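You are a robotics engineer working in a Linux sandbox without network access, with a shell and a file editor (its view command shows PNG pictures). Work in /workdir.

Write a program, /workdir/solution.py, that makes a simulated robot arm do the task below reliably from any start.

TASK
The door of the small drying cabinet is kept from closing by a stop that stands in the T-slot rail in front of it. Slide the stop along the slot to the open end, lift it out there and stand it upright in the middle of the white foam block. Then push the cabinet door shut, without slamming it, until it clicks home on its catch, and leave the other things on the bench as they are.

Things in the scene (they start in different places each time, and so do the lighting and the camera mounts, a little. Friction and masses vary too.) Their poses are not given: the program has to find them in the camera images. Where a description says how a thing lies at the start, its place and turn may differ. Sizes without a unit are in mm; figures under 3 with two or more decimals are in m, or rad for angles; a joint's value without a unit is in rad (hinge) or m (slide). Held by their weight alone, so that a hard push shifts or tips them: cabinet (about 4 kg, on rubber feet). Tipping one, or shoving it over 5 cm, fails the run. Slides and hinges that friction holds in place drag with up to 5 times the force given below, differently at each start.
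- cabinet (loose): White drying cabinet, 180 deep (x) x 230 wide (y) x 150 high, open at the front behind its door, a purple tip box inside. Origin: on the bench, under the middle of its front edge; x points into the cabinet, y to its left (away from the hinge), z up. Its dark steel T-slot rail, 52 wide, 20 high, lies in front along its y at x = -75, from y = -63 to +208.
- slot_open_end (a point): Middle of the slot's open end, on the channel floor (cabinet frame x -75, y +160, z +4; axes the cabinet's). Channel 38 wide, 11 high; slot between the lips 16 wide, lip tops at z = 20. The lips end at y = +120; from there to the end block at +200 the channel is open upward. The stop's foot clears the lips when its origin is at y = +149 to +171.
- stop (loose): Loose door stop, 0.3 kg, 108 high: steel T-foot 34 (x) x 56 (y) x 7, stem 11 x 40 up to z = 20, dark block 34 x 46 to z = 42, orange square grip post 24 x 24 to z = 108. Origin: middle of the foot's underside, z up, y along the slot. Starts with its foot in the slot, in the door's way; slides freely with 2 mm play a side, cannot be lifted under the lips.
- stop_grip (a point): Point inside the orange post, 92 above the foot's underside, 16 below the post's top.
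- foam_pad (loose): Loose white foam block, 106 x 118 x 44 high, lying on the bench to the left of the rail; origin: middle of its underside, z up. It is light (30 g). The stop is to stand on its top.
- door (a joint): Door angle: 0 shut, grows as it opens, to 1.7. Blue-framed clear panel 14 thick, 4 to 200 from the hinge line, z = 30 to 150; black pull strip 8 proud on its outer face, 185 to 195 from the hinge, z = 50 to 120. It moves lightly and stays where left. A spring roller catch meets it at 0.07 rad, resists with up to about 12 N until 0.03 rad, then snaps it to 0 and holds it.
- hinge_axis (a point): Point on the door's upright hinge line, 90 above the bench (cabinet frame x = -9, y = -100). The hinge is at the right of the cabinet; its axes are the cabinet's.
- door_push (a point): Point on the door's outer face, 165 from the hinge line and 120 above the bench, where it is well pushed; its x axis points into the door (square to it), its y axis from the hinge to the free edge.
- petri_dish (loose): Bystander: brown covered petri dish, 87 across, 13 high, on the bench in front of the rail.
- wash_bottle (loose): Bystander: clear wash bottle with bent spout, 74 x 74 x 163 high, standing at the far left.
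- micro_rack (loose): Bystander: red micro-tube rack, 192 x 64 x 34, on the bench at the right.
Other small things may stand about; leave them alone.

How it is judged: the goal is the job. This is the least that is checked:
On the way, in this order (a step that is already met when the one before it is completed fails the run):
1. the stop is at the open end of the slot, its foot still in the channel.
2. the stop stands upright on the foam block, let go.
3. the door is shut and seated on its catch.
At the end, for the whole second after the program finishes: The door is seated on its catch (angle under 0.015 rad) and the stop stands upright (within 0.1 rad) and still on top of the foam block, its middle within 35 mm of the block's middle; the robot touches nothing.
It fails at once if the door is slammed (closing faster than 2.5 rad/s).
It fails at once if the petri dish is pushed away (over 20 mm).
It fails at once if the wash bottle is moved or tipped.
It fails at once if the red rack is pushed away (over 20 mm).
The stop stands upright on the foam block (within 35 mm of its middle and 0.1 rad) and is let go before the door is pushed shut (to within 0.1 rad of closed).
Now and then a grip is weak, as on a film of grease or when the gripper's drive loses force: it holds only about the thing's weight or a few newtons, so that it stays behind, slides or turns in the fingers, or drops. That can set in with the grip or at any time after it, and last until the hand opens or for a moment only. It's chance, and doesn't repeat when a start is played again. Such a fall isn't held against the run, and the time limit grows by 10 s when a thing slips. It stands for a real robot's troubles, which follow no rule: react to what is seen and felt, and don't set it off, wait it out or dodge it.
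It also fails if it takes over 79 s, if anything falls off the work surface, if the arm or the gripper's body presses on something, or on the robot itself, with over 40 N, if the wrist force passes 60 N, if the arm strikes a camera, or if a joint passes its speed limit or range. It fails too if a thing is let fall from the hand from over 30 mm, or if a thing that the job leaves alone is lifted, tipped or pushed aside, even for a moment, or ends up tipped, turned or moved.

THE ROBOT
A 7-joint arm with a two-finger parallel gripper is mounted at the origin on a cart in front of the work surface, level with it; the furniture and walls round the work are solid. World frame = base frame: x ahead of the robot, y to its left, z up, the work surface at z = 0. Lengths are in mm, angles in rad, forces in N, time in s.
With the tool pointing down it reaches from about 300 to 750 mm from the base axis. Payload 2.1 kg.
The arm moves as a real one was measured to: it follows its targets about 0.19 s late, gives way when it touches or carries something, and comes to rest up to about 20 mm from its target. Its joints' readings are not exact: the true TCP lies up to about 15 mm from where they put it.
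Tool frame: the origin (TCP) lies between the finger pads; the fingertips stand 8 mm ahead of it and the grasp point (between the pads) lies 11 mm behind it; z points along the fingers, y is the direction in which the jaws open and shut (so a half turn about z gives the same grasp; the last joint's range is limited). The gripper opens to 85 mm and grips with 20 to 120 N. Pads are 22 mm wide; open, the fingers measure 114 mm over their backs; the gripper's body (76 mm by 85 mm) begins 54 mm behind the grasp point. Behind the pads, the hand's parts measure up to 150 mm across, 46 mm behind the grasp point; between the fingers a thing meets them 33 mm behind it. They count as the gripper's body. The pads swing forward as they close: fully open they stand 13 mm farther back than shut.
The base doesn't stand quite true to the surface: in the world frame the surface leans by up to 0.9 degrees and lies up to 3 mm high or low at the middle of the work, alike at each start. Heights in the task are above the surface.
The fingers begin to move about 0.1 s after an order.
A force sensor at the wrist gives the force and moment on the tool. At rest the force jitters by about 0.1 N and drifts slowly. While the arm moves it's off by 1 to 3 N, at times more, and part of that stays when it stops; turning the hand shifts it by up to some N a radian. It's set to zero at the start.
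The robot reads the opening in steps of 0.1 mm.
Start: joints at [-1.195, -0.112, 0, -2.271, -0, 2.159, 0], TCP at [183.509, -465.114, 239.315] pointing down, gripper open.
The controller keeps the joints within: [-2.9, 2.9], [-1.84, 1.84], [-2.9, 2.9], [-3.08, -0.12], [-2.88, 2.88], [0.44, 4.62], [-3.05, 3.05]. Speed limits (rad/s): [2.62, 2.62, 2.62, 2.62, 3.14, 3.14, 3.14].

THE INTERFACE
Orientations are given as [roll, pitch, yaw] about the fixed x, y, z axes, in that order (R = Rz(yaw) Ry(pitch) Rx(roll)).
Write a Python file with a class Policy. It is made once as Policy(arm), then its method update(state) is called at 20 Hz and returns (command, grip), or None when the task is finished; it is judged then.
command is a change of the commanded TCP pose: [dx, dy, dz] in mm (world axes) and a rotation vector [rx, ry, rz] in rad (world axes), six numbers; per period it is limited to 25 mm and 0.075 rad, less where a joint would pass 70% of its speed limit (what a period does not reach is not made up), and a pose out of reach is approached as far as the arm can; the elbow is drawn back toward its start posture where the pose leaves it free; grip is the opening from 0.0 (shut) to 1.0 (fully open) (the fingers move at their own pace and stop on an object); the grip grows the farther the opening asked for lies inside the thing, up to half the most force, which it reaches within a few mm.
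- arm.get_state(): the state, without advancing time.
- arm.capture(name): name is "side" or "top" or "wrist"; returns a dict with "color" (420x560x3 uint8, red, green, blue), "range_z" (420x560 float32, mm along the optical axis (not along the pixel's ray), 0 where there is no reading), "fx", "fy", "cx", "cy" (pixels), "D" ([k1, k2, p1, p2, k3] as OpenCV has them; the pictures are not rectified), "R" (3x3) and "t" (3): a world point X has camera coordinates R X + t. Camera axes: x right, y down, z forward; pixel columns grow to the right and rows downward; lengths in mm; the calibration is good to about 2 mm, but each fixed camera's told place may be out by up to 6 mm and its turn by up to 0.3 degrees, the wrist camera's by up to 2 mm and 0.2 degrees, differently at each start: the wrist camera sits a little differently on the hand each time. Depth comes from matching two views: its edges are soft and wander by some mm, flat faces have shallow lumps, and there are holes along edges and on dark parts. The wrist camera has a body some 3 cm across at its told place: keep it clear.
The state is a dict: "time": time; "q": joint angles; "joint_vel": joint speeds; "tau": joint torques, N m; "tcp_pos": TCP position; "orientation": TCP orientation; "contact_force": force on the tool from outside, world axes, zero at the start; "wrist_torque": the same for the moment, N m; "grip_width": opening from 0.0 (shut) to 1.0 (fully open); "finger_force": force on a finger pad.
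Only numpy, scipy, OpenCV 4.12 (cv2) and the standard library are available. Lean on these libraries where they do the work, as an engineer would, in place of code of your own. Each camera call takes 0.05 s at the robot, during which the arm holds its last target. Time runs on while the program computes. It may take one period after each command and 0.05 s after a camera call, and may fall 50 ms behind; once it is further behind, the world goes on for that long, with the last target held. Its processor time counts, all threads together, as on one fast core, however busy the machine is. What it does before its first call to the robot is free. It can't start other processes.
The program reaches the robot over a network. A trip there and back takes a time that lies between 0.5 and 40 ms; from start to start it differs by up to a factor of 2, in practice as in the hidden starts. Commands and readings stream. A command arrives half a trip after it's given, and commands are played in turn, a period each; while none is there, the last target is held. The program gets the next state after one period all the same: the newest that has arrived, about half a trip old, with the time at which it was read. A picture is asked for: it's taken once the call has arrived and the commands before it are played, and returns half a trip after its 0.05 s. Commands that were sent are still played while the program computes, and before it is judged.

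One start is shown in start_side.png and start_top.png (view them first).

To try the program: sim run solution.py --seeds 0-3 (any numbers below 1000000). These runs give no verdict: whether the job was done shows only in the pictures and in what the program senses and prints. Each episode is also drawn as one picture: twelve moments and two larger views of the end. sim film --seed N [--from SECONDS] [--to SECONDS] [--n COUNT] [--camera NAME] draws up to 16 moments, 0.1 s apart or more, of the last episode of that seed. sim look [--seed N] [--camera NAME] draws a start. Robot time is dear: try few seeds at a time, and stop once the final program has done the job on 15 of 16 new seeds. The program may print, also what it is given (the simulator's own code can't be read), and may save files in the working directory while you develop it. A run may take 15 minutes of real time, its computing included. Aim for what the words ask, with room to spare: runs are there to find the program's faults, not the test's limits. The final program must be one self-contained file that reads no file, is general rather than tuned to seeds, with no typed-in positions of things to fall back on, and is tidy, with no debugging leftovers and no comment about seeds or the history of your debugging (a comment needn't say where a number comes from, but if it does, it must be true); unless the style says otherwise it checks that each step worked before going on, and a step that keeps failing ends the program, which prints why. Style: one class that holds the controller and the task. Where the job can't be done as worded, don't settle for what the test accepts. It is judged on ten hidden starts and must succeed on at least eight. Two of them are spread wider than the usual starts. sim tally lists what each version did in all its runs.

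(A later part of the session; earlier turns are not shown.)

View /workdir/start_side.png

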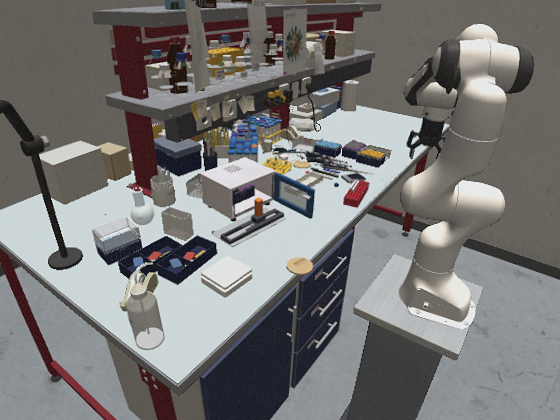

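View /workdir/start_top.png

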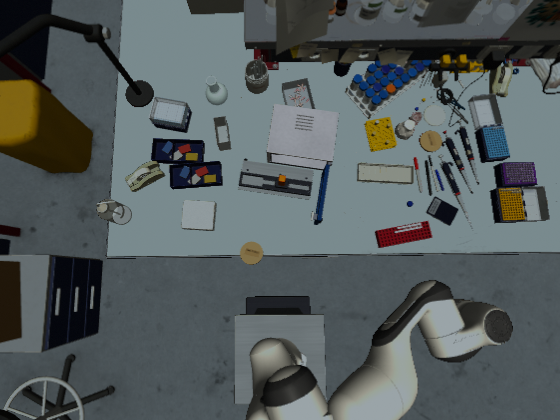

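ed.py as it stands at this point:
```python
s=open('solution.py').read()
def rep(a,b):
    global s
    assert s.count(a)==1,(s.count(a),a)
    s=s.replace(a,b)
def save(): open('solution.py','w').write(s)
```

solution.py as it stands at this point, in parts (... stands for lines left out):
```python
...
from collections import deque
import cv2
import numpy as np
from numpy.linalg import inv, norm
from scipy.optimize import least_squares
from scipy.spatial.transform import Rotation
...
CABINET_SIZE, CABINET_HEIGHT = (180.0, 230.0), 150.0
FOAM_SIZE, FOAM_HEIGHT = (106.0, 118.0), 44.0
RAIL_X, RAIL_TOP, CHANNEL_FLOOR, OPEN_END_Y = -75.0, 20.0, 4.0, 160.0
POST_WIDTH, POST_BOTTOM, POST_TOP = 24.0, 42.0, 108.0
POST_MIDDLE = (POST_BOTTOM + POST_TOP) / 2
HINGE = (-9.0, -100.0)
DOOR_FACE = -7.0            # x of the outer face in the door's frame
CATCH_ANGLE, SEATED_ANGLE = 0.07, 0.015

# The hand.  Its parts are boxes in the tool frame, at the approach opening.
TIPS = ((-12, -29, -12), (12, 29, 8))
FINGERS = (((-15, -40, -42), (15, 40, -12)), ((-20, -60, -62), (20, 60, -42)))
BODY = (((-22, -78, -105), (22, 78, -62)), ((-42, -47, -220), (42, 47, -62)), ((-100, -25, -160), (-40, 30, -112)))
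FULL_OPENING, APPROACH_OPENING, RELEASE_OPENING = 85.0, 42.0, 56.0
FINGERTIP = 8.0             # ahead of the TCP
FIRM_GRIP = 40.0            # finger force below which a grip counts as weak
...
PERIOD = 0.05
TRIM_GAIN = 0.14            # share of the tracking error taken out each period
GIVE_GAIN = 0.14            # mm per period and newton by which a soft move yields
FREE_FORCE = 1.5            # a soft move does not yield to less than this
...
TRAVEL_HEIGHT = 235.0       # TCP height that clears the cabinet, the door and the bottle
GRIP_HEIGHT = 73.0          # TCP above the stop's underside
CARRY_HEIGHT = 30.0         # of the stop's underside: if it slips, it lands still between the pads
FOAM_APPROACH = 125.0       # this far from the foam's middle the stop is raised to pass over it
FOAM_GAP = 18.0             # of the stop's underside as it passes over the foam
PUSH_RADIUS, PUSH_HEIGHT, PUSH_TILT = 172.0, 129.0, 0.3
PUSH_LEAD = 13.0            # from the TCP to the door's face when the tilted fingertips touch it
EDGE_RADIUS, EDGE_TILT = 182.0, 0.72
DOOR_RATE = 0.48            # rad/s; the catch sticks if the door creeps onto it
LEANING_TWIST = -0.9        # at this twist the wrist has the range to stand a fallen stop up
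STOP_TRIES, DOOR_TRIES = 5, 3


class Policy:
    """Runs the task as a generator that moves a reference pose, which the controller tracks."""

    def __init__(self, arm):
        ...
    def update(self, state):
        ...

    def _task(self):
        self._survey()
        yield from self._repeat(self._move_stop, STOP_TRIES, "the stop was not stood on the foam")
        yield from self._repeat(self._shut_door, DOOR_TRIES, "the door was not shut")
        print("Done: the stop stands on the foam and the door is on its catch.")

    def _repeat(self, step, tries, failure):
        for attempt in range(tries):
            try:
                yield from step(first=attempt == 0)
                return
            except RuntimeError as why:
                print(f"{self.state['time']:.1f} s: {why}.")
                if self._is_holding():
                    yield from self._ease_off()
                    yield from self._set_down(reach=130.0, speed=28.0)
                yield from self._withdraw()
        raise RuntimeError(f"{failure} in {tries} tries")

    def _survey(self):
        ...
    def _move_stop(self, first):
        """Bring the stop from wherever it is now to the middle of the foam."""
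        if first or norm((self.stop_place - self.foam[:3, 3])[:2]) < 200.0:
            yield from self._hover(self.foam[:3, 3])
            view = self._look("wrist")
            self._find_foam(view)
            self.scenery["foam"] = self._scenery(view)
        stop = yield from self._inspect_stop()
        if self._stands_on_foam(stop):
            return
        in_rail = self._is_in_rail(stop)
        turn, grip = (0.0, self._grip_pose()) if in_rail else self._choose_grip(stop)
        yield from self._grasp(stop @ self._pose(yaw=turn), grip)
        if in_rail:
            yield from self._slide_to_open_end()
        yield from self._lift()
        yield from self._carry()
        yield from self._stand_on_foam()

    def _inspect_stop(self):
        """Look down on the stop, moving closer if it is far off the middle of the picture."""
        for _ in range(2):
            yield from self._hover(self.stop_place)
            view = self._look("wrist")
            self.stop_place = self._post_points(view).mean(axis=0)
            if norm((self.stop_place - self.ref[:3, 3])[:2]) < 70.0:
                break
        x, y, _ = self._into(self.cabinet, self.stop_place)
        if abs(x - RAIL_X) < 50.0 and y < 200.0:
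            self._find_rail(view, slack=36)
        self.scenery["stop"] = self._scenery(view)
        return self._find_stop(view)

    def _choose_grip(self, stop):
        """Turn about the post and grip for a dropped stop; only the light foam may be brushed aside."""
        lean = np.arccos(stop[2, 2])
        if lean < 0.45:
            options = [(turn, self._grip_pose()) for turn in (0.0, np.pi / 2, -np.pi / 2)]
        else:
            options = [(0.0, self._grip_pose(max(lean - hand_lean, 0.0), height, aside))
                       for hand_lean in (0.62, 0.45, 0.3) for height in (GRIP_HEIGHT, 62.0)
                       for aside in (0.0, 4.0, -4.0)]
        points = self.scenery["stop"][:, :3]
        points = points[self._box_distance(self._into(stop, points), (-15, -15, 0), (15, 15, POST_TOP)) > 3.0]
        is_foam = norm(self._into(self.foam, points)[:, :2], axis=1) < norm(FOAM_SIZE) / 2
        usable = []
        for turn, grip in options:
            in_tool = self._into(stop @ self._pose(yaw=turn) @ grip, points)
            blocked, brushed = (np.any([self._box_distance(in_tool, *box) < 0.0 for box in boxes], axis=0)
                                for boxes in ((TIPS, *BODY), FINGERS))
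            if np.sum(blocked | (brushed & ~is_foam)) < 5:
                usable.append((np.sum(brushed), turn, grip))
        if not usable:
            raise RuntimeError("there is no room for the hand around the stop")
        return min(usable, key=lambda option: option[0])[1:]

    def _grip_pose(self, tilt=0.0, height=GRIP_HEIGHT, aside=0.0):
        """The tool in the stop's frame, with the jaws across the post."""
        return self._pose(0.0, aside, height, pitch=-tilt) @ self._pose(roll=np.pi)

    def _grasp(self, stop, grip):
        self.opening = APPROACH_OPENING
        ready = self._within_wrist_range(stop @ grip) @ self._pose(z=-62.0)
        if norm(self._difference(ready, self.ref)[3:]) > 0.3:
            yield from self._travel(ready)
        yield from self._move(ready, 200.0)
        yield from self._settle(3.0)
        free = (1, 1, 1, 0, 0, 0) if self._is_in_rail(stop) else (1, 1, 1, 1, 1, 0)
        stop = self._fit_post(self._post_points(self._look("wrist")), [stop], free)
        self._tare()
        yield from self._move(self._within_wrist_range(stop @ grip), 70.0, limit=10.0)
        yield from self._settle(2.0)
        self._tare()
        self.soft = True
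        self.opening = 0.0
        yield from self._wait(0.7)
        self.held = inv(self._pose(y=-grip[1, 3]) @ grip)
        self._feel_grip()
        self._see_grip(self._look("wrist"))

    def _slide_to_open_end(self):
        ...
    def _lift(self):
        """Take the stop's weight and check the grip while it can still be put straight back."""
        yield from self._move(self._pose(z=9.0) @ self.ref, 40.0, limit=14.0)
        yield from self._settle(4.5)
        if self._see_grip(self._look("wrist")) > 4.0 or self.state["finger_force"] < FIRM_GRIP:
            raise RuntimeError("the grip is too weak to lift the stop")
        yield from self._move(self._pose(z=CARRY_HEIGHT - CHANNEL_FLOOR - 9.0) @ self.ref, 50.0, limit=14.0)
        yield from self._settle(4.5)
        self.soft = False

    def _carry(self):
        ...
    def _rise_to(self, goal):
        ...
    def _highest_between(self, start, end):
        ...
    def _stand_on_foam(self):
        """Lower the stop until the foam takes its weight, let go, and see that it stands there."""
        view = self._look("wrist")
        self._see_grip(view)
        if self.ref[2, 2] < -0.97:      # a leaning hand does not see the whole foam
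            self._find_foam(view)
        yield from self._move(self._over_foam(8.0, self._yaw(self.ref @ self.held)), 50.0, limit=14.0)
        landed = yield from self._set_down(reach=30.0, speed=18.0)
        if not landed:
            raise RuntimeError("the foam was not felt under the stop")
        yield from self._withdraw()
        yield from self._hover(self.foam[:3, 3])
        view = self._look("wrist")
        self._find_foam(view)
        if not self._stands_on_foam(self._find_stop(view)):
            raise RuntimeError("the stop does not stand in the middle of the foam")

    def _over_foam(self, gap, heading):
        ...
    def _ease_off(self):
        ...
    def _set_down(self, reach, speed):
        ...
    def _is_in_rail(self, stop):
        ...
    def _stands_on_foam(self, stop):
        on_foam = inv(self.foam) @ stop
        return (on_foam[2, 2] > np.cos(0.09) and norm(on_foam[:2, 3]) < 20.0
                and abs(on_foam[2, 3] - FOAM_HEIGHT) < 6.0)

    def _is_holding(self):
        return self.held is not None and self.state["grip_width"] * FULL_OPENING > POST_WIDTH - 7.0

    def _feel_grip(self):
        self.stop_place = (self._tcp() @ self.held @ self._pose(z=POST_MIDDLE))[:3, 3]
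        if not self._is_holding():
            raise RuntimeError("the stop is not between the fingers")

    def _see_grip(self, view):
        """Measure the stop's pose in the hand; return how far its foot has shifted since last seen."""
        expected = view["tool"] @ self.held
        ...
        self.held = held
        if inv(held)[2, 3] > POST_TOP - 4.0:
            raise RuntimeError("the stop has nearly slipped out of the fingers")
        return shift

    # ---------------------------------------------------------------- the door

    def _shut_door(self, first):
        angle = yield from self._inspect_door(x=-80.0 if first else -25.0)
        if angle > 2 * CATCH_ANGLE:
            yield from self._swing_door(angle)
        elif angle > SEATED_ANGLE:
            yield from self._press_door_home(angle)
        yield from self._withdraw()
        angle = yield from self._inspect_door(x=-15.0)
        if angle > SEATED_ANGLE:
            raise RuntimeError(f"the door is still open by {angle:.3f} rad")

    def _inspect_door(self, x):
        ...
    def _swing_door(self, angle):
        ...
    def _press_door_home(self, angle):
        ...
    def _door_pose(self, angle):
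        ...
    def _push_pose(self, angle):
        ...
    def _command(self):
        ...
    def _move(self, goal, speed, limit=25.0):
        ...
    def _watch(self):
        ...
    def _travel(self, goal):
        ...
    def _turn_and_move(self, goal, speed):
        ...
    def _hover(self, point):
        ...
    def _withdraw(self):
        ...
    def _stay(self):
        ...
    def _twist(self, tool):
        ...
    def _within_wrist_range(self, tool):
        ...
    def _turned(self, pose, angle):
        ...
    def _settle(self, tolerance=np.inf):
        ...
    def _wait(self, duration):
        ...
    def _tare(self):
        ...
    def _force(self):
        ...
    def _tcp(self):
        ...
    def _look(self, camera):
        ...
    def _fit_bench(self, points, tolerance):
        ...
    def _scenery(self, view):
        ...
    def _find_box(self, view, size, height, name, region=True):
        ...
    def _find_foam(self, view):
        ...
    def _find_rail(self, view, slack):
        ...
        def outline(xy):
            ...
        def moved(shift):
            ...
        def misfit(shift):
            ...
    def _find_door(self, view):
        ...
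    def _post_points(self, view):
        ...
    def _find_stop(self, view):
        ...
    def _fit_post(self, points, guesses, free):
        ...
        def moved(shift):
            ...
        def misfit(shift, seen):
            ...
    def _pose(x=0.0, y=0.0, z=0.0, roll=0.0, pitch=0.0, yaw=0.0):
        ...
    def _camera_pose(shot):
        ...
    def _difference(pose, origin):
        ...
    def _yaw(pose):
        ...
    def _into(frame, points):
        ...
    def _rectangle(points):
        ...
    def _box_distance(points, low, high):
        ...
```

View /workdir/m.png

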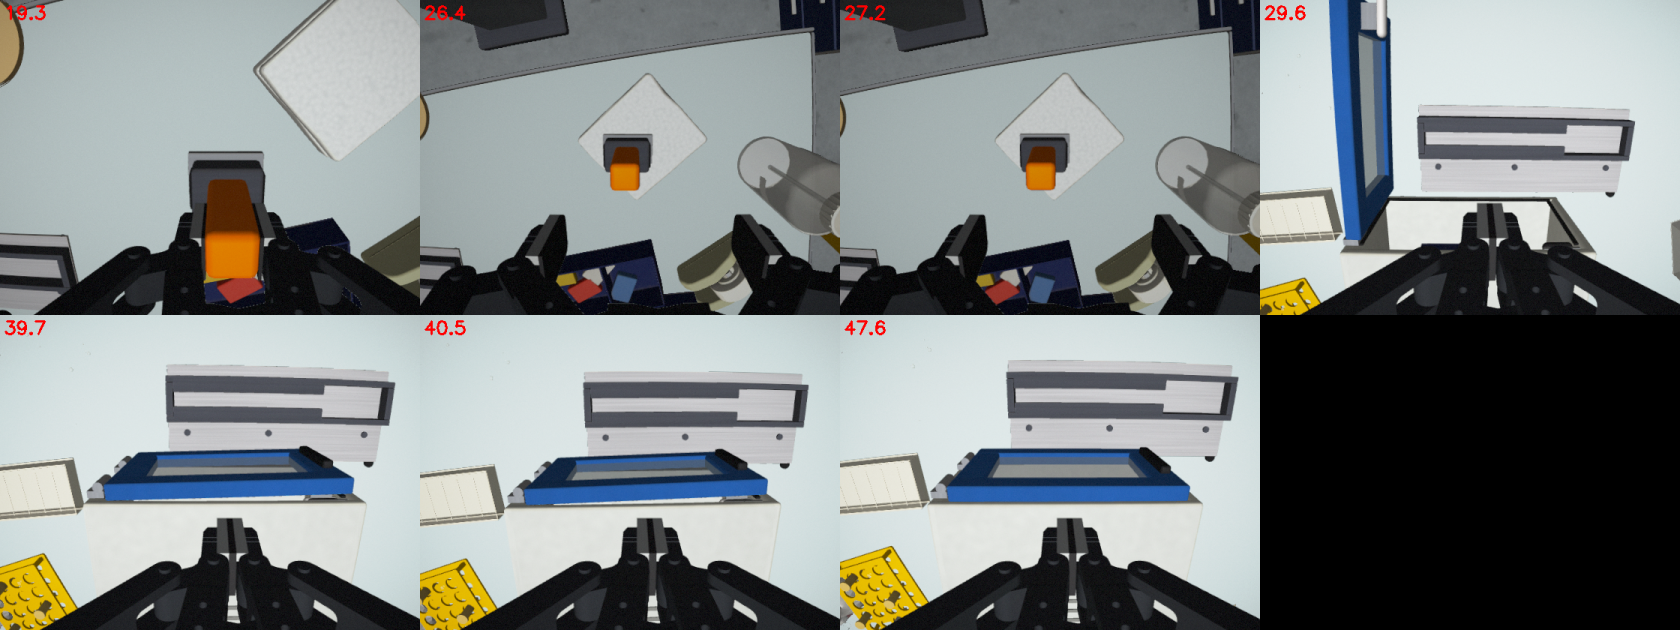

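```bash
cd /workdir; python3 - <<'E'
from ed import *
rep('''CATCH_ANGLE, SEATED_ANGLE = 0.07, 0.015
''','''CATCH_ANGLE = 0.07
''')
rep('''STOP_TRIES, DOOR''','''SEATED_ANGLE = 0.009        # the door counts as shut below this
OFF_MIDDLE = 15.0           # the stop counts as in the middle of the foam within this
STOP_TRIES, DOOR''')
rep("norm(on_foam[:2, 3]) < 20.0","norm(on_foam[:2, 3]) < OFF_MIDDLE")
rep('''        yield from self._settle(4.5)
        self.soft = False
''','''        yield from self._settle(4.5)
        if self._see_grip(self._look("wrist")) > 10.0:
            raise RuntimeError("the stop stayed behind when lifted")
        self.soft = False
''')
rep('''        if self._stands_on_foam(stop):
            return
        in_rail = self._is_in_rail(stop)
        turn, grip = (0.0, self._grip_pose()) if in_rail else self._choose_grip(stop)
        yield from self._grasp(stop @ self._pose(yaw=turn), grip)
        if in_rail:
            yield from self._slide_to_open_end()
        yield from self._lift()
        yield from self._carry()
        yield from self._stand_on_foam()
''','''        if not self._stands_on_foam(stop):
            if self._is_in_rail(stop):
                yield from self._grasp(stop, self._grip_pose())
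                yield from self._slide_to_open_end()
            else:
                yield from self._grasp(*self._choose_grip(stop))
            yield from self._lift()
            yield from self._carry()
            stop = yield from self._stand_on_foam()
        if not self._stands_on_foam(stop):
            raise RuntimeError("the stop does not stand in the middle of the foam")
        print(f"The stop stands {norm(self._into(self.foam, stop[:3, 3])[:2]):.0f} mm from the foam's middle.")
''')
rep('''        if not self._stands_on_foam(self._find_stop(view)):
            raise RuntimeError("the stop does not stand in the middle of the foam")
''','''        return self._find_stop(view)
''')
rep("let go, and see that it stands there.","let go, and return the pose it is then seen in.")
rep('''"""Turn about the post and grip for a dropped stop; only the light foam may be brushed aside."""''','''"""Stop frame and grip that leave the hand room around a dropped stop; it may brush the foam."""''')
rep("usable.append((np.sum(brushed), turn, grip))","usable.append((np.sum(brushed), stop @ self._pose(yaw=turn), grip))")
rep('''by {angle:.3f} rad")
''','''by {angle:.3f} rad")
        print(f"The door is on its catch, at {angle:.3f} rad.")
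''')
rep('''        print("Done: the stop stands on the foam and the door is on its catch.")
''','')
rep('''    def _grasp(self, stop, grip):
''','''    def _grasp(self, stop, grip):
        """Close in on the stop, correct for a second look from just above it, and grip it."""
''')
rep('''    def _shut_door(self, first):
''','''    def _shut_door(self, first):
        """Shut the door from whatever angle it stands at, and see that it is seated."""
''')
rep('''    def _repeat(self, step, tries, failure):
''','''    def _repeat(self, step, tries, failure):
        """Run a step until it works, putting the stop down and withdrawing after each failure."""
''')
rep('''    def _feel_grip(self):
''','''    def _feel_grip(self):
        """Keep track of where the held stop is; raise if the fingers have closed on nothing."""
''')
save()
E
cat solution.py; awk 'length>120' solution.py
```

```text
"""Take the door stop out of its T-slot, stand it on the foam block and shut the cabinet door.

The top camera gives a rough layout.  Whatever the hand touches is measured again with the wrist
camera from close by, which cancels most of the error in the arm's joint readings.
A step that fails raises RuntimeError; the hand then withdraws and the step starts from a new look.
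Lengths are in mm, angles in rad, forces in N; poses are 4x4 matrices in the arm's world frame.
"""
from collections import deque

import cv2
import numpy as np
from numpy.linalg import inv, norm
from scipy.optimize import least_squares
from scipy.spatial.transform import Rotation

# The things, in their own frames.
CABINET_SIZE, CABINET_HEIGHT = (180.0, 230.0), 150.0
FOAM_SIZE, FOAM_HEIGHT = (106.0, 118.0), 44.0
RAIL_X, RAIL_TOP, CHANNEL_FLOOR, OPEN_END_Y = -75.0, 20.0, 4.0, 160.0
POST_WIDTH, POST_BOTTOM, POST_TOP = 24.0, 42.0, 108.0
POST_MIDDLE = (POST_BOTTOM + POST_TOP) / 2
HINGE = (-9.0, -100.0)
DOOR_FACE = -7.0            # x of the outer face in the door's frame
CATCH_ANGLE = 0.07

# The hand.  Its parts are boxes in the tool frame, at the approach opening.
TIPS = ((-12, -29, -12), (12, 29, 8))
FINGERS = (((-15, -40, -42), (15, 40, -12)), ((-20, -60, -62), (20, 60, -42)))
BODY = (((-22, -78, -105), (22, 78, -62)), ((-42, -47, -220), (42, 47, -62)), ((-100, -25, -160), (-40, 30, -112)))
FULL_OPENING, APPROACH_OPENING, RELEASE_OPENING = 85.0, 42.0, 56.0
FINGERTIP = 8.0             # ahead of the TCP
FIRM_GRIP = 40.0            # finger force below which a grip counts as weak

# The controller.
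PERIOD = 0.05
TRIM_GAIN = 0.14            # share of the tracking error taken out each period
GIVE_GAIN = 0.14            # mm per period and newton by which a soft move yields
FREE_FORCE = 1.5            # a soft move does not yield to less than this

# The plan.
TRAVEL_HEIGHT = 235.0       # TCP height that clears the cabinet, the door and the bottle
GRIP_HEIGHT = 73.0          # TCP above the stop's underside
CARRY_HEIGHT = 30.0         # of the stop's underside: if it slips, it lands still between the pads
FOAM_APPROACH = 125.0       # this far from the foam's middle the stop is raised to pass over it
FOAM_GAP = 18.0             # of the stop's underside as it passes over the foam
PUSH_RADIUS, PUSH_HEIGHT, PUSH_TILT = 172.0, 129.0, 0.3
PUSH_LEAD = 13.0            # from the TCP to the door's face when the tilted fingertips touch it
EDGE_RADIUS, EDGE_TILT = 182.0, 0.72
DOOR_RATE = 0.48            # rad/s; the catch sticks if the door creeps onto it
LEANING_TWIST = -0.9        # at this twist the wrist has the range to stand a fallen stop up
SEATED_ANGLE = 0.009        # the door counts as shut below this
OFF_MIDDLE = 15.0           # the stop counts as in the middle of the foam within this
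STOP_TRIES, DOOR_TRIES = 5, 3


class Policy:
    """Runs the task as a generator that moves a reference pose, which the controller tracks."""

    def __init__(self, arm):
        self.arm = arm
        self.state = arm.get_state()
        self.ref = self._tcp()
        self.trail = deque([self.ref] * 8, maxlen=8)
        self.opening = FULL_OPENING
        self.force_zero = np.zeros(3)
        self.forces = deque([np.zeros(3)], maxlen=5)
        self.force_limit = np.inf
        self.soft = False
        self.rays = {}
        self.random = np.random.default_rng(0)
        self.camera_mount = self.cabinet = self.foam = None
        self.scenery = {}       # what was last seen around the foam and around the stop
        self.stop_place = None  # where the stop was last seen or held
        self.held = None        # pose of the stop in the tool frame while it is gripped
        self.steps = self._task()

    def update(self, state):
        missed = round((state["time"] - self.state["time"]) / PERIOD) - 1
        self.trail.extend([self.ref] * missed)
        self.state = state
        self.forces.append(np.array(state["contact_force"]))
        try:
            next(self.steps)
        except StopIteration:
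            return None
        except RuntimeError as why:
            print(f"Giving up: {why}.")
            return None
        return self._command(), self.opening / FULL_OPENING

    # ---------------------------------------------------------------- the task

    def _task(self):
        self._survey()
        yield from self._repeat(self._move_stop, STOP_TRIES, "the stop was not stood on the foam")
        yield from self._repeat(self._shut_door, DOOR_TRIES, "the door was not shut")

    def _repeat(self, step, tries, failure):
        """Run a step until it works, putting the stop down and withdrawing after each failure."""
        for attempt in range(tries):
            try:
                yield from step(first=attempt == 0)
                return
            except RuntimeError as why:
                print(f"{self.state['time']:.1f} s: {why}.")
                if self._is_holding():
                    yield from self._ease_off()
                    yield from self._set_down(reach=130.0, speed=28.0)
                yield from self._withdraw()
        raise RuntimeError(f"{failure} in {tries} tries")

    def _survey(self):
        """Find the rough layout with the top camera while the arm is still out of the way."""
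        self.camera_mount = inv(self._tcp()) @ self._camera_pose(self.arm.capture("wrist"))
        view = self._look("top")
        roof = self._find_box(view, CABINET_SIZE, CABINET_HEIGHT, "cabinet")
        self.cabinet = roof @ self._pose(x=-CABINET_SIZE[0] / 2)
        self._find_foam(view)
        self.stop_place = (self.cabinet @ self._pose(RAIL_X, 40.0))[:3, 3]

    # ---------------------------------------------------------------- the stop

    def _move_stop(self, first):
        """Bring the stop from wherever it is now to the middle of the foam."""
        if first or norm((self.stop_place - self.foam[:3, 3])[:2]) < 200.0:
            yield from self._hover(self.foam[:3, 3])
            view = self._look("wrist")
            self._find_foam(view)
            self.scenery["foam"] = self._scenery(view)
        stop = yield from self._inspect_stop()
        if not self._stands_on_foam(stop):
            if self._is_in_rail(stop):
                yield from self._grasp(stop, self._grip_pose())
                yield from self._slide_to_open_end()
            else:
                yield from self._grasp(*self._choose_grip(stop))
            yield from self._lift()
            yield from self._carry()
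            stop = yield from self._stand_on_foam()
        if not self._stands_on_foam(stop):
            raise RuntimeError("the stop does not stand in the middle of the foam")
        print(f"The stop stands {norm(self._into(self.foam, stop[:3, 3])[:2]):.0f} mm from the foam's middle.")

    def _inspect_stop(self):
        """Look down on the stop, moving closer if it is far off the middle of the picture."""
        for _ in range(2):
            yield from self._hover(self.stop_place)
            view = self._look("wrist")
            self.stop_place = self._post_points(view).mean(axis=0)
            if norm((self.stop_place - self.ref[:3, 3])[:2]) < 70.0:
                break
        x, y, _ = self._into(self.cabinet, self.stop_place)
        if abs(x - RAIL_X) < 50.0 and y < 200.0:
            self._find_rail(view, slack=36)
        self.scenery["stop"] = self._scenery(view)
        return self._find_stop(view)

    def _choose_grip(self, stop):
        """Stop frame and grip that leave the hand room around a dropped stop; it may brush the foam."""
        lean = np.arccos(stop[2, 2])
        if lean < 0.45:
            options = [(turn, self._grip_pose()) for turn in (0.0, np.pi / 2, -np.pi / 2)]
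        else:
            options = [(0.0, self._grip_pose(max(lean - hand_lean, 0.0), height, aside))
                       for hand_lean in (0.62, 0.45, 0.3) for height in (GRIP_HEIGHT, 62.0)
                       for aside in (0.0, 4.0, -4.0)]
        points = self.scenery["stop"][:, :3]
        points = points[self._box_distance(self._into(stop, points), (-15, -15, 0), (15, 15, POST_TOP)) > 3.0]
        is_foam = norm(self._into(self.foam, points)[:, :2], axis=1) < norm(FOAM_SIZE) / 2
        usable = []
        for turn, grip in options:
            in_tool = self._into(stop @ self._pose(yaw=turn) @ grip, points)
            blocked, brushed = (np.any([self._box_distance(in_tool, *box) < 0.0 for box in boxes], axis=0)
                                for boxes in ((TIPS, *BODY), FINGERS))
            if np.sum(blocked | (brushed & ~is_foam)) < 5:
                usable.append((np.sum(brushed), stop @ self._pose(yaw=turn), grip))
        if not usable:
            raise RuntimeError("there is no room for the hand around the stop")
        return min(usable, key=lambda option: option[0])[1:]

    def _grip_pose(self, tilt=0.0, height=GRIP_HEIGHT, aside=0.0):
        """The tool in the stop's frame, with the jaws across the post."""
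        return self._pose(0.0, aside, height, pitch=-tilt) @ self._pose(roll=np.pi)

    def _grasp(self, stop, grip):
        """Close in on the stop, correct for a second look from just above it, and grip it."""
        self.opening = APPROACH_OPENING
        ready = self._within_wrist_range(stop @ grip) @ self._pose(z=-62.0)
        if norm(self._difference(ready, self.ref)[3:]) > 0.3:
            yield from self._travel(ready)
        yield from self._move(ready, 200.0)
        yield from self._settle(3.0)
        free = (1, 1, 1, 0, 0, 0) if self._is_in_rail(stop) else (1, 1, 1, 1, 1, 0)
        stop = self._fit_post(self._post_points(self._look("wrist")), [stop], free)
        self._tare()
        yield from self._move(self._within_wrist_range(stop @ grip), 70.0, limit=10.0)
        yield from self._settle(2.0)
        self._tare()
        self.soft = True
        self.opening = 0.0
        yield from self._wait(0.7)
        self.held = inv(self._pose(y=-grip[1, 3]) @ grip)
        self._feel_grip()
        self._see_grip(self._look("wrist"))

    def _slide_to_open_end(self):
        """Slide along the slot, foot just off the floor, until the camera shows it clear of the lips."""
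        for _ in range(5):
            view = self._look("wrist")
            self._find_rail(view, slack=18)
            if self._see_grip(view) > 6.0:
                raise RuntimeError("the stop slipped in the fingers while sliding")
            y = (inv(self.cabinet) @ view["tool"] @ self.held)[1, 3]
            if abs(OPEN_END_Y - y) < 4.0:
                return
            y = OPEN_END_Y if y > OPEN_END_Y - 70.0 else OPEN_END_Y - 45.0
            goal = self.cabinet @ self._pose(RAIL_X, y, CHANNEL_FLOOR + 1.5) @ inv(self.held)
            yield from self._move(goal, 60.0, limit=14.0)
            yield from self._settle(2.5)
        raise RuntimeError("the stop did not reach the open end of the slot")

    def _lift(self):
        """Take the stop's weight and check the grip while it can still be put straight back."""
        yield from self._move(self._pose(z=9.0) @ self.ref, 40.0, limit=14.0)
        yield from self._settle(4.5)
        if self._see_grip(self._look("wrist")) > 4.0 or self.state["finger_force"] < FIRM_GRIP:
            raise RuntimeError("the grip is too weak to lift the stop")
        yield from self._move(self._pose(z=CARRY_HEIGHT - CHANNEL_FLOOR - 9.0) @ self.ref, 50.0, limit=14.0)
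        yield from self._settle(4.5)
        if self._see_grip(self._look("wrist")) > 10.0:
            raise RuntimeError("the stop stayed behind when lifted")
        self.soft = False

    def _carry(self):
        """Bring the stop, upright, above the foam, making up for any slip before it gets there."""
        stop = self.ref @ self.held
        back = (stop[:3, 3] - self.foam[:3, 3]) * (1, 1, 0)
        heading = self._yaw(stop)
        if stop[2, 2] < 0.95:
            heading = np.arctan2(self.foam[1, 3], self.foam[0, 3]) + LEANING_TWIST
            yield from self._move(self._pose(z=120.0) @ self.ref, 130.0)
            yield from self._turn_and_move(self._pose(*self.foam[:2, 3], 190.0, roll=np.pi, yaw=heading), 150.0)
            yield from self._move(self._over_foam(45.0, heading), 150.0)
        elif norm(back) > FOAM_APPROACH + 10.0:
            back *= FOAM_APPROACH / norm(back)
            height = max(CARRY_HEIGHT, self._highest_between(stop[:3, 3], self.foam[:3, 3] + back) + 12.0)
            goal = self._pose(*back) @ self._over_foam(height - FOAM_HEIGHT, heading)
            yield from self._rise_to(goal)
            yield from self._move(goal, 130.0, limit=10.0)
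        yield from self._settle()
        self._see_grip(self._look("wrist"))
        if self.state["finger_force"] < FIRM_GRIP and (self.ref @ self.held)[2, 3] < self.foam[2, 3] + FOAM_HEIGHT:
            raise RuntimeError("the grip is too weak to raise the stop onto the foam")
        if (yield from self._rise_to(self._over_foam(FOAM_GAP, heading))):
            self._see_grip(self._look("wrist"))
            yield from self._rise_to(self._over_foam(FOAM_GAP, heading))
        yield from self._move(self._over_foam(FOAM_GAP, heading), 130.0, limit=14.0)
        yield from self._settle(3.0)

    def _rise_to(self, goal):
        """Go straight up to the height of goal, if that is clearly higher; return whether it was."""
        rise = goal[2, 3] - self.ref[2, 3]
        if rise > 5.0:
            yield from self._move(self._pose(z=rise) @ self.ref, 80.0, limit=14.0)
            yield from self._settle()
        return rise > 5.0

    def _highest_between(self, start, end):
        """Height of the tallest thing seen along the stop's way from start to end."""
        seen = np.vstack(list(self.scenery.values()))
        way = (end - start)[:2]
        x, y, _ = self._into(self._pose(*start[:2], yaw=np.arctan2(way[1], way[0])), seen[:, :3]).T
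        lane = (x > 0.0) & (x < norm(way) + 30.0) & (np.abs(y) < 48.0) & (np.hypot(x, y) > 42.0)
        return np.sort(np.r_[np.zeros(4), seen[lane, 3]])[-4]

    def _stand_on_foam(self):
        """Lower the stop until the foam takes its weight, let go, and return the pose it is then seen in."""
        view = self._look("wrist")
        self._see_grip(view)
        if self.ref[2, 2] < -0.97:      # a leaning hand does not see the whole foam
            self._find_foam(view)
        yield from self._move(self._over_foam(8.0, self._yaw(self.ref @ self.held)), 50.0, limit=14.0)
        landed = yield from self._set_down(reach=30.0, speed=18.0)
        if not landed:
            raise RuntimeError("the foam was not felt under the stop")
        yield from self._withdraw()
        yield from self._hover(self.foam[:3, 3])
        view = self._look("wrist")
        self._find_foam(view)
        return self._find_stop(view)

    def _over_foam(self, gap, heading):
        """Tool pose that holds the stop upright this far above the middle of the foam."""
        stop = self.foam @ self._pose(z=FOAM_HEIGHT + gap, yaw=heading - self._yaw(self.foam))
< truncated lines 295-457 >
...ce()) > self.force_limit:
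            raise RuntimeError(f"the hand met a force of {norm(self._force()):.0f} N")

    def _travel(self, goal):
        """Move to travel height above goal."""
        yield from self._turn_and_move(self._pose(z=TRAVEL_HEIGHT - goal[2, 3]) @ goal, 330.0)

    def _turn_and_move(self, goal, speed):
        """Move to goal, turning the way round that the last joint allows."""
        twist = self._twist(goal) - self._twist(self.ref)
        if abs(twist) > 2.0:
            yield from self._move(self._turned(self.ref, twist / 2), speed)
        yield from self._move(goal, speed)

    def _hover(self, point):
        """Stand still at travel height above point, looking down."""
        yield from self._travel(self._pose(*point, roll=np.pi, yaw=self._yaw(self.cabinet)))
        yield from self._wait(0.45)
        self._tare()

    def _withdraw(self):
        """Let go of the stop, if it is held, and rise to travel height."""
        if self.held is not None:
            self.held = None
            self._stay()
            self.opening = RELEASE_OPENING
            yield from self._wait(0.45)
            yield from self._move(self.ref @ self._pose(z=-50.0), 110.0, limit=np.inf)
            self.opening = FULL_OPENING
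        self.soft = False
        rise = max(TRAVEL_HEIGHT - self.ref[2, 3], 0.0)
        yield from self._move(self._pose(z=rise) @ self.ref, 220.0, limit=np.inf)

    def _stay(self):
        """Take where the tool is now for the reference, without moving it."""
        self.ref = self._tcp()
        self.trail.extend([self.ref] * self.trail.maxlen)

    def _twist(self, tool):
        """Heading of the tool relative to its bearing from the base: about what the last joint turns."""
        return (self._yaw(tool) - np.arctan2(tool[1, 3], tool[0, 3]) + np.pi) % (2 * np.pi) - np.pi

    def _within_wrist_range(self, tool):
        twist = self._twist(tool)
        return self._turned(tool, np.clip(twist, -2.85, 2.85) - twist)

    def _turned(self, pose, angle):
        """The pose turned on the spot about the vertical."""
        return self._pose(*pose[:3, 3], yaw=angle) @ self._pose(*-pose[:3, 3]) @ pose

    def _settle(self, tolerance=np.inf):
        """Let the arm catch up with the reference, giving it up to 1.5 s to get within the tolerance."""
        for count in range(30):
            error = self._difference(self.ref, self._tcp())
            if count >= 6 and norm(error[:3]) < tolerance and norm(error[3:]) < 0.012 * tolerance:
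                return
            yield from self._watch()

    def _wait(self, duration):
        for _ in range(round(duration / PERIOD)):
            yield

    def _tare(self):
        self.force_zero = np.mean(self.forces, axis=0)

    def _force(self):
        return np.mean(list(self.forces)[-2:], axis=0) - self.force_zero

    def _tcp(self):
        return self._pose(*self.state["tcp_pos"], *self.state["orientation"])

    # ---------------------------------------------------------------- perception

    def _look(self, camera):
        """Take a picture; return its colours, world points and heights, and the bench's and tool's frames."""
        shot = self.arm.capture(camera)
        depth = shot["range_z"]
        if camera not in self.rays:
            matrix = np.array([[shot["fx"], 0, shot["cx"]], [0, shot["fy"], shot["cy"]], [0, 0, 1]])
            pixels = np.indices(depth.shape, np.float32)[::-1].reshape(2, -1).T.copy()
            flat = cv2.undistortPoints(pixels[:, None], matrix, np.asarray(shot["D"]))
            self.rays[camera] = cv2.convertPointsToHomogeneous(flat).reshape(*depth.shape, 3)
        pose = self._camera_pose(shot)
        points = cv2.transform(self.rays[camera] * np.where(depth > 0, depth, np.nan)[..., None], pose[:3])
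        bench = self._fit_bench(points, 1.5 if camera == "wrist" else 4.0)
        return {"hsv": cv2.cvtColor(shot["color"], cv2.COLOR_RGB2HSV), "points": points,
                "height": cv2.transform(points, inv(bench)[2:3]), "bench": bench,
                "tool": pose @ inv(self.camera_mount) if camera == "wrist" else self._tcp()}

    def _fit_bench(self, points, tolerance):
        """Frame on the bench top, z along its normal: the plane with most points on it and few under it."""
        low = points[::7, ::7].reshape(-1, 3).astype(float)
        low = low[(np.abs(low[:, 2]) < 35.0) & (norm(low[:, :2], axis=1) < 950.0)]
        if len(low) < 100:
            raise RuntimeError("the bench is not in view")
        rows = np.c_[low[:, :2], np.ones(len(low))]
        picks = self.random.integers(len(low), size=(120, 3))
        planes = (np.linalg.pinv(rows[picks]) @ low[picks, 2:])[..., 0]
        above = (low[:, 2] - planes @ rows.T) / tolerance
        plane = planes[(np.maximum(1.0 - above ** 2, 0.0) - (above < -1.5)).sum(axis=1).argmax()]
        for _ in range(3):
            near = np.abs(rows @ plane - low[:, 2]) < tolerance
            plane = np.linalg.lstsq(rows[near], low[near, 2], rcond=None)[0]
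        return self._pose(z=plane[2], roll=np.arctan(plane[1]), pitch=-np.arctan(plane[0]))

    def _scenery(self, view):
        """What stands on the bench in a view from travel height, as rows of x, y, z and height."""
        hand = (self._into(view["tool"], view["points"])[..., 2] < 25.0).astype(np.uint8)
        standing = (view["height"] > 8.0) & (cv2.dilate(hand, np.ones((19, 19))) == 0)
        return np.dstack([view["points"], view["height"]])[::3, ::3][standing[::3, ::3]]

    def _find_box(self, view, size, height, name, region=True):
        """Pose (under its middle, x away from the robot) of the white box with this top face."""
        white = view["hsv"][..., 1] < 90
        top = self._into(view["bench"], view["points"][region & white & (np.abs(view["height"] - height) < 9.0)])
        top = top[norm(top[:, :2], axis=1) < 995.0, :2]
        cells = tuple(((top + 1000.0) / 4.0).astype(int).T)
        grid = np.zeros((500, 500), np.uint8)
        grid[cells] = 1
        grid = cv2.morphologyEx(grid, cv2.MORPH_CLOSE, np.ones((3, 3)))
        grid = cv2.morphologyEx(grid, cv2.MORPH_OPEN, np.ones((5, 5)))
        labels = cv2.connectedComponents(grid)[1][cells]
        found = []
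        for label in np.unique(labels[labels > 0]):
            middle, sides, turn = self._rectangle(top[labels == label])
            found.append((norm(sides - size), *middle, (turn + np.pi / 2) % np.pi - np.pi / 2))
        if not found or min(found)[0] > 30.0:
            raise RuntimeError(f"the {name} was not found")
        _, x, y, yaw = min(found)
        return view["bench"] @ self._pose(x, y, yaw=yaw)

    def _find_foam(self, view):
        left_of_cabinet = self._into(self.cabinet, view["points"])[..., 1] > CABINET_SIZE[1] / 2
        self.foam = self._find_box(view, FOAM_SIZE, FOAM_HEIGHT, "foam block", left_of_cabinet)

    def _find_rail(self, view, slack):
        """Refine the cabinet's pose, by up to slack, by matching the drawing of the rail's top face."""
        on_bench = inv(view["bench"]) @ self.cabinet @ self._pose(RAIL_X)
        guess = view["bench"] @ self._pose(*on_bench[:2, 3], yaw=self._yaw(on_bench))
        points = self._into(guess, view["points"][::2, ::2].astype(float))
        near = (np.abs(points[..., 0]) < 32.0 + slack) & (np.abs(points[..., 1] - 72.0) < 145.0 + slack)
        top = points[near & (np.abs(points[..., 2] - RAIL_TOP) < 2.0)][::2]
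        floor = points[near & (points[..., 2] < CHANNEL_FLOOR + 2.0)][::2]

        def outline(xy):
            return np.max([self._box_distance(xy, (-26, -63), (26, 208)),
                           -self._box_distance(xy, (-8, -55), (8, 130)),
                           -self._box_distance(xy, (-19, 120), (19, 200))], axis=0)

        def moved(shift):
            return self._pose(*shift[:2], yaw=shift[2] / 100.0)

        def misfit(shift):
            on, off = (outline(self._into(moved(shift), seen)[:, :2]) for seen in (top, floor[::3]))
            return np.r_[np.maximum(on + 0.5, 0.0), np.minimum(off - 0.5, 0.0)]

        cells = np.stack(np.meshgrid(np.arange(-29, 30, 2), np.arange(-67, 212, 2), indexing="ij"), axis=-1)
        drawing = (outline(cells.reshape(-1, 2)) < 0.0).reshape(cells.shape[:2]).astype(np.float32)
        edges = np.arange(-30 - slack, 31 + slack, 2), np.arange(-68 - slack, 213 + slack, 2)
        matches = []
        for turn in np.arange(-slack, slack + 1, 6) / 3.0:
            on, off = (np.histogram2d(*self._into(moved((0, 0, turn)), seen)[:, :2].T, edges)[0]
                       for seen in (top, floor))
            score = cv2.matchTemplate((on - off).astype(np.float32), drawing, cv2.TM_CCORR)
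            place = 2.0 * np.array(np.unravel_index(score.argmax(), score.shape)) - slack
            matches.append((score.max(), *(moved((0, 0, turn))[:2, :2] @ place), turn))
        score, *shift = max(matches)
        if score < max(100.0, 0.5 * len(top)):
            raise RuntimeError("the rail was not found")
        shift = least_squares(misfit, shift, loss="cauchy", max_nfev=15, ftol=1e-3).x
        self.cabinet = guess @ moved(shift) @ self._pose(-RAIL_X)

    def _find_door(self, view):
        """The door's angle, from the direction of its blue top edge."""
        blue = cv2.inRange(view["hsv"], (98, 130, 20), (120, 255, 255)) > 0
        edge = view["points"][blue & (np.abs(view["height"] - CABINET_HEIGHT) < 3.0)]
        edge = self._into(self._door_pose(0.0), edge)[:, :2]
        edge = edge[norm(edge, axis=1) < 205.0]
        if len(edge) < 200 or self._rectangle(edge)[1][1] < 70.0:
            raise RuntimeError("the door was not found")
        dx, dy = cv2.fitLine(edge, cv2.DIST_HUBER, 0, 0.01, 0.01)[:2, 0]
        return (np.arctan2(-dx, dy) + 0.6) % np.pi - 0.6

    def _post_points(self, view):
        """World points of the largest orange patch around where the stop is believed to be."""
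        orange = cv2.inRange(view["hsv"], (7, 180, 40), (19, 255, 255))
        offset = view["points"][..., :2] - self.stop_place[:2].astype(np.float32)
        orange[~((np.hypot(offset[..., 0], offset[..., 1]) < 220.0) & (view["height"] > 12.0))] = 0
        orange = cv2.morphologyEx(orange, cv2.MORPH_CLOSE, np.ones((3, 3)))
        count, labels, stats, _ = cv2.connectedComponentsWithStats(cv2.erode(orange, np.ones((3, 3))))
        if count < 2 or stats[1:, cv2.CC_STAT_AREA].max() < 150:
            raise RuntimeError("the stop's orange post was not found")
        points = view["points"][labels == 1 + stats[1:, cv2.CC_STAT_AREA].argmax()]
        return points[np.isfinite(points[:, 0])].astype(float)

    def _find_stop(self, view):
        """Pose of the free stop: x away from the robot if it stands, x downward if it lies or leans."""
        post = self._post_points(view)
        self.stop_place = post.mean(axis=0)
        seen = self._into(view["bench"], post)
        summit = np.percentile(seen[:, 2], 90)
        middle, _, turn = self._rectangle(seen[seen[:, 2] > summit - 4.0])
        guesses = [self._pose(*middle, summit - POST_TOP, yaw=turn)] if summit > 80.0 else []
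        axis = np.linalg.svd(seen - seen.mean(axis=0), full_matrices=False)[2][0]
        middle = seen.mean(axis=0) - (0.0, 0.0, 8.0)
        ends = [self._pose(*middle, pitch=np.arccos(z), yaw=np.arctan2(y, x)) @ self._pose(z=-POST_MIDDLE)
                for x, y, z in (axis, -axis)]
        dark = self._into(view["bench"], view["points"][::2, ::2][view["hsv"][::2, ::2, 2] < 130])
        guesses.append(max(ends, key=lambda end: np.sum(self._box_distance(
            self._into(end, dark), (-30, -25, 18), (-8, 25, POST_BOTTOM)) < 0.0)))
        stop = self._fit_post(post, [view["bench"] @ guess for guess in guesses], free=(1, 1, 1, 1, 1, 1))
        if self._is_in_rail(stop):
            in_slot = self.cabinet @ self._pose(*self._into(self.cabinet, stop[:3, 3]))
            return self._fit_post(post, [in_slot], free=(1, 1, 1, 0, 0, 0))
        wanted = self.cabinet[:3, 0] if stop[2, 2] > np.cos(0.45) else (0.0, 0.0, -1.0)
        return max((stop @ self._pose(yaw=k * np.pi / 2) for k in range(4)), key=lambda pose: pose[:3, 0] @ wanted)

    def _fit_post(self, points, guesses, free):
        """Pose of the stop that puts the orange points on its post, from the first guess that fits.

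        free marks which of the stop's own x, y, z, roll, pitch and yaw may change.
        """
        points = points[::len(points) // 700 + 1]
        half = np.array([POST_WIDTH, POST_WIDTH, POST_TOP - POST_BOTTOM]) / 2

        def moved(shift):
            return self._pose(*shift * free / (1, 1, 1, 30, 30, 30))

        def misfit(shift, seen):
            return np.r_[self._box_distance(self._into(moved(shift), seen), -half, half), 0.15 * shift]

        for guess in guesses:
            middle = guess @ self._pose(z=POST_MIDDLE)
            fit = least_squares(misfit, np.zeros(6), args=(self._into(middle, points),),
                                loss="soft_l1", f_scale=0.7, max_nfev=30, ftol=1e-3)
            if np.mean(np.abs(fit.fun) < 2.0) > 0.8:
                return middle @ moved(fit.x) @ self._pose(z=-POST_MIDDLE)
        raise RuntimeError("the orange patch is not shaped like the stop's post")

    # ---------------------------------------------------------------- geometry

    @staticmethod
    def _pose(x=0.0, y=0.0, z=0.0, roll=0.0, pitch=0.0, yaw=0.0):
        pose = np.eye(4)
        pose[:3, :3] = Rotation.from_euler("xyz", [roll, pitch, yaw]).as_matrix()
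        pose[:3, 3] = x, y, z
        return pose

    @staticmethod
    def _camera_pose(shot):
        return inv(np.vstack([np.c_[shot["R"], shot["t"]], [0.0, 0.0, 0.0, 1.0]]))

    @staticmethod
    def _difference(pose, origin):
        """Translation and rotation vector, in world axes, from origin to pose."""
        turn = Rotation.from_matrix(pose[:3, :3] @ origin[:3, :3].T).as_rotvec()
        return np.r_[pose[:3, 3] - origin[:3, 3], turn]

    @staticmethod
    def _yaw(pose):
        return np.arctan2(pose[1, 0], pose[0, 0])

    @staticmethod
    def _into(frame, points):
        """The points in the coordinates of frame."""
        return (points - frame[:3, 3].astype(points.dtype)) @ frame[:3, :3].astype(points.dtype)

    @staticmethod
    def _rectangle(points):
        """Middle, (short, long) sides and the short side's direction of the points' outline in xy."""
        middle, sides, turn = cv2.minAreaRect(np.ascontiguousarray(points[:, :2], np.float32))
        return middle, np.sort(sides), np.radians(turn if sides[0] < sides[1] else turn - 90.0)

    @staticmethod
    def _box_distance(points, low, high):
        """Signed distance of the points from the surface of a box, negative inside."""
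        beyond = np.maximum(np.subtract(low, points), np.subtract(points, high))
        return norm(np.maximum(beyond, 0.0), axis=1) + np.minimum(beyond.max(axis=1), 0.0)
```

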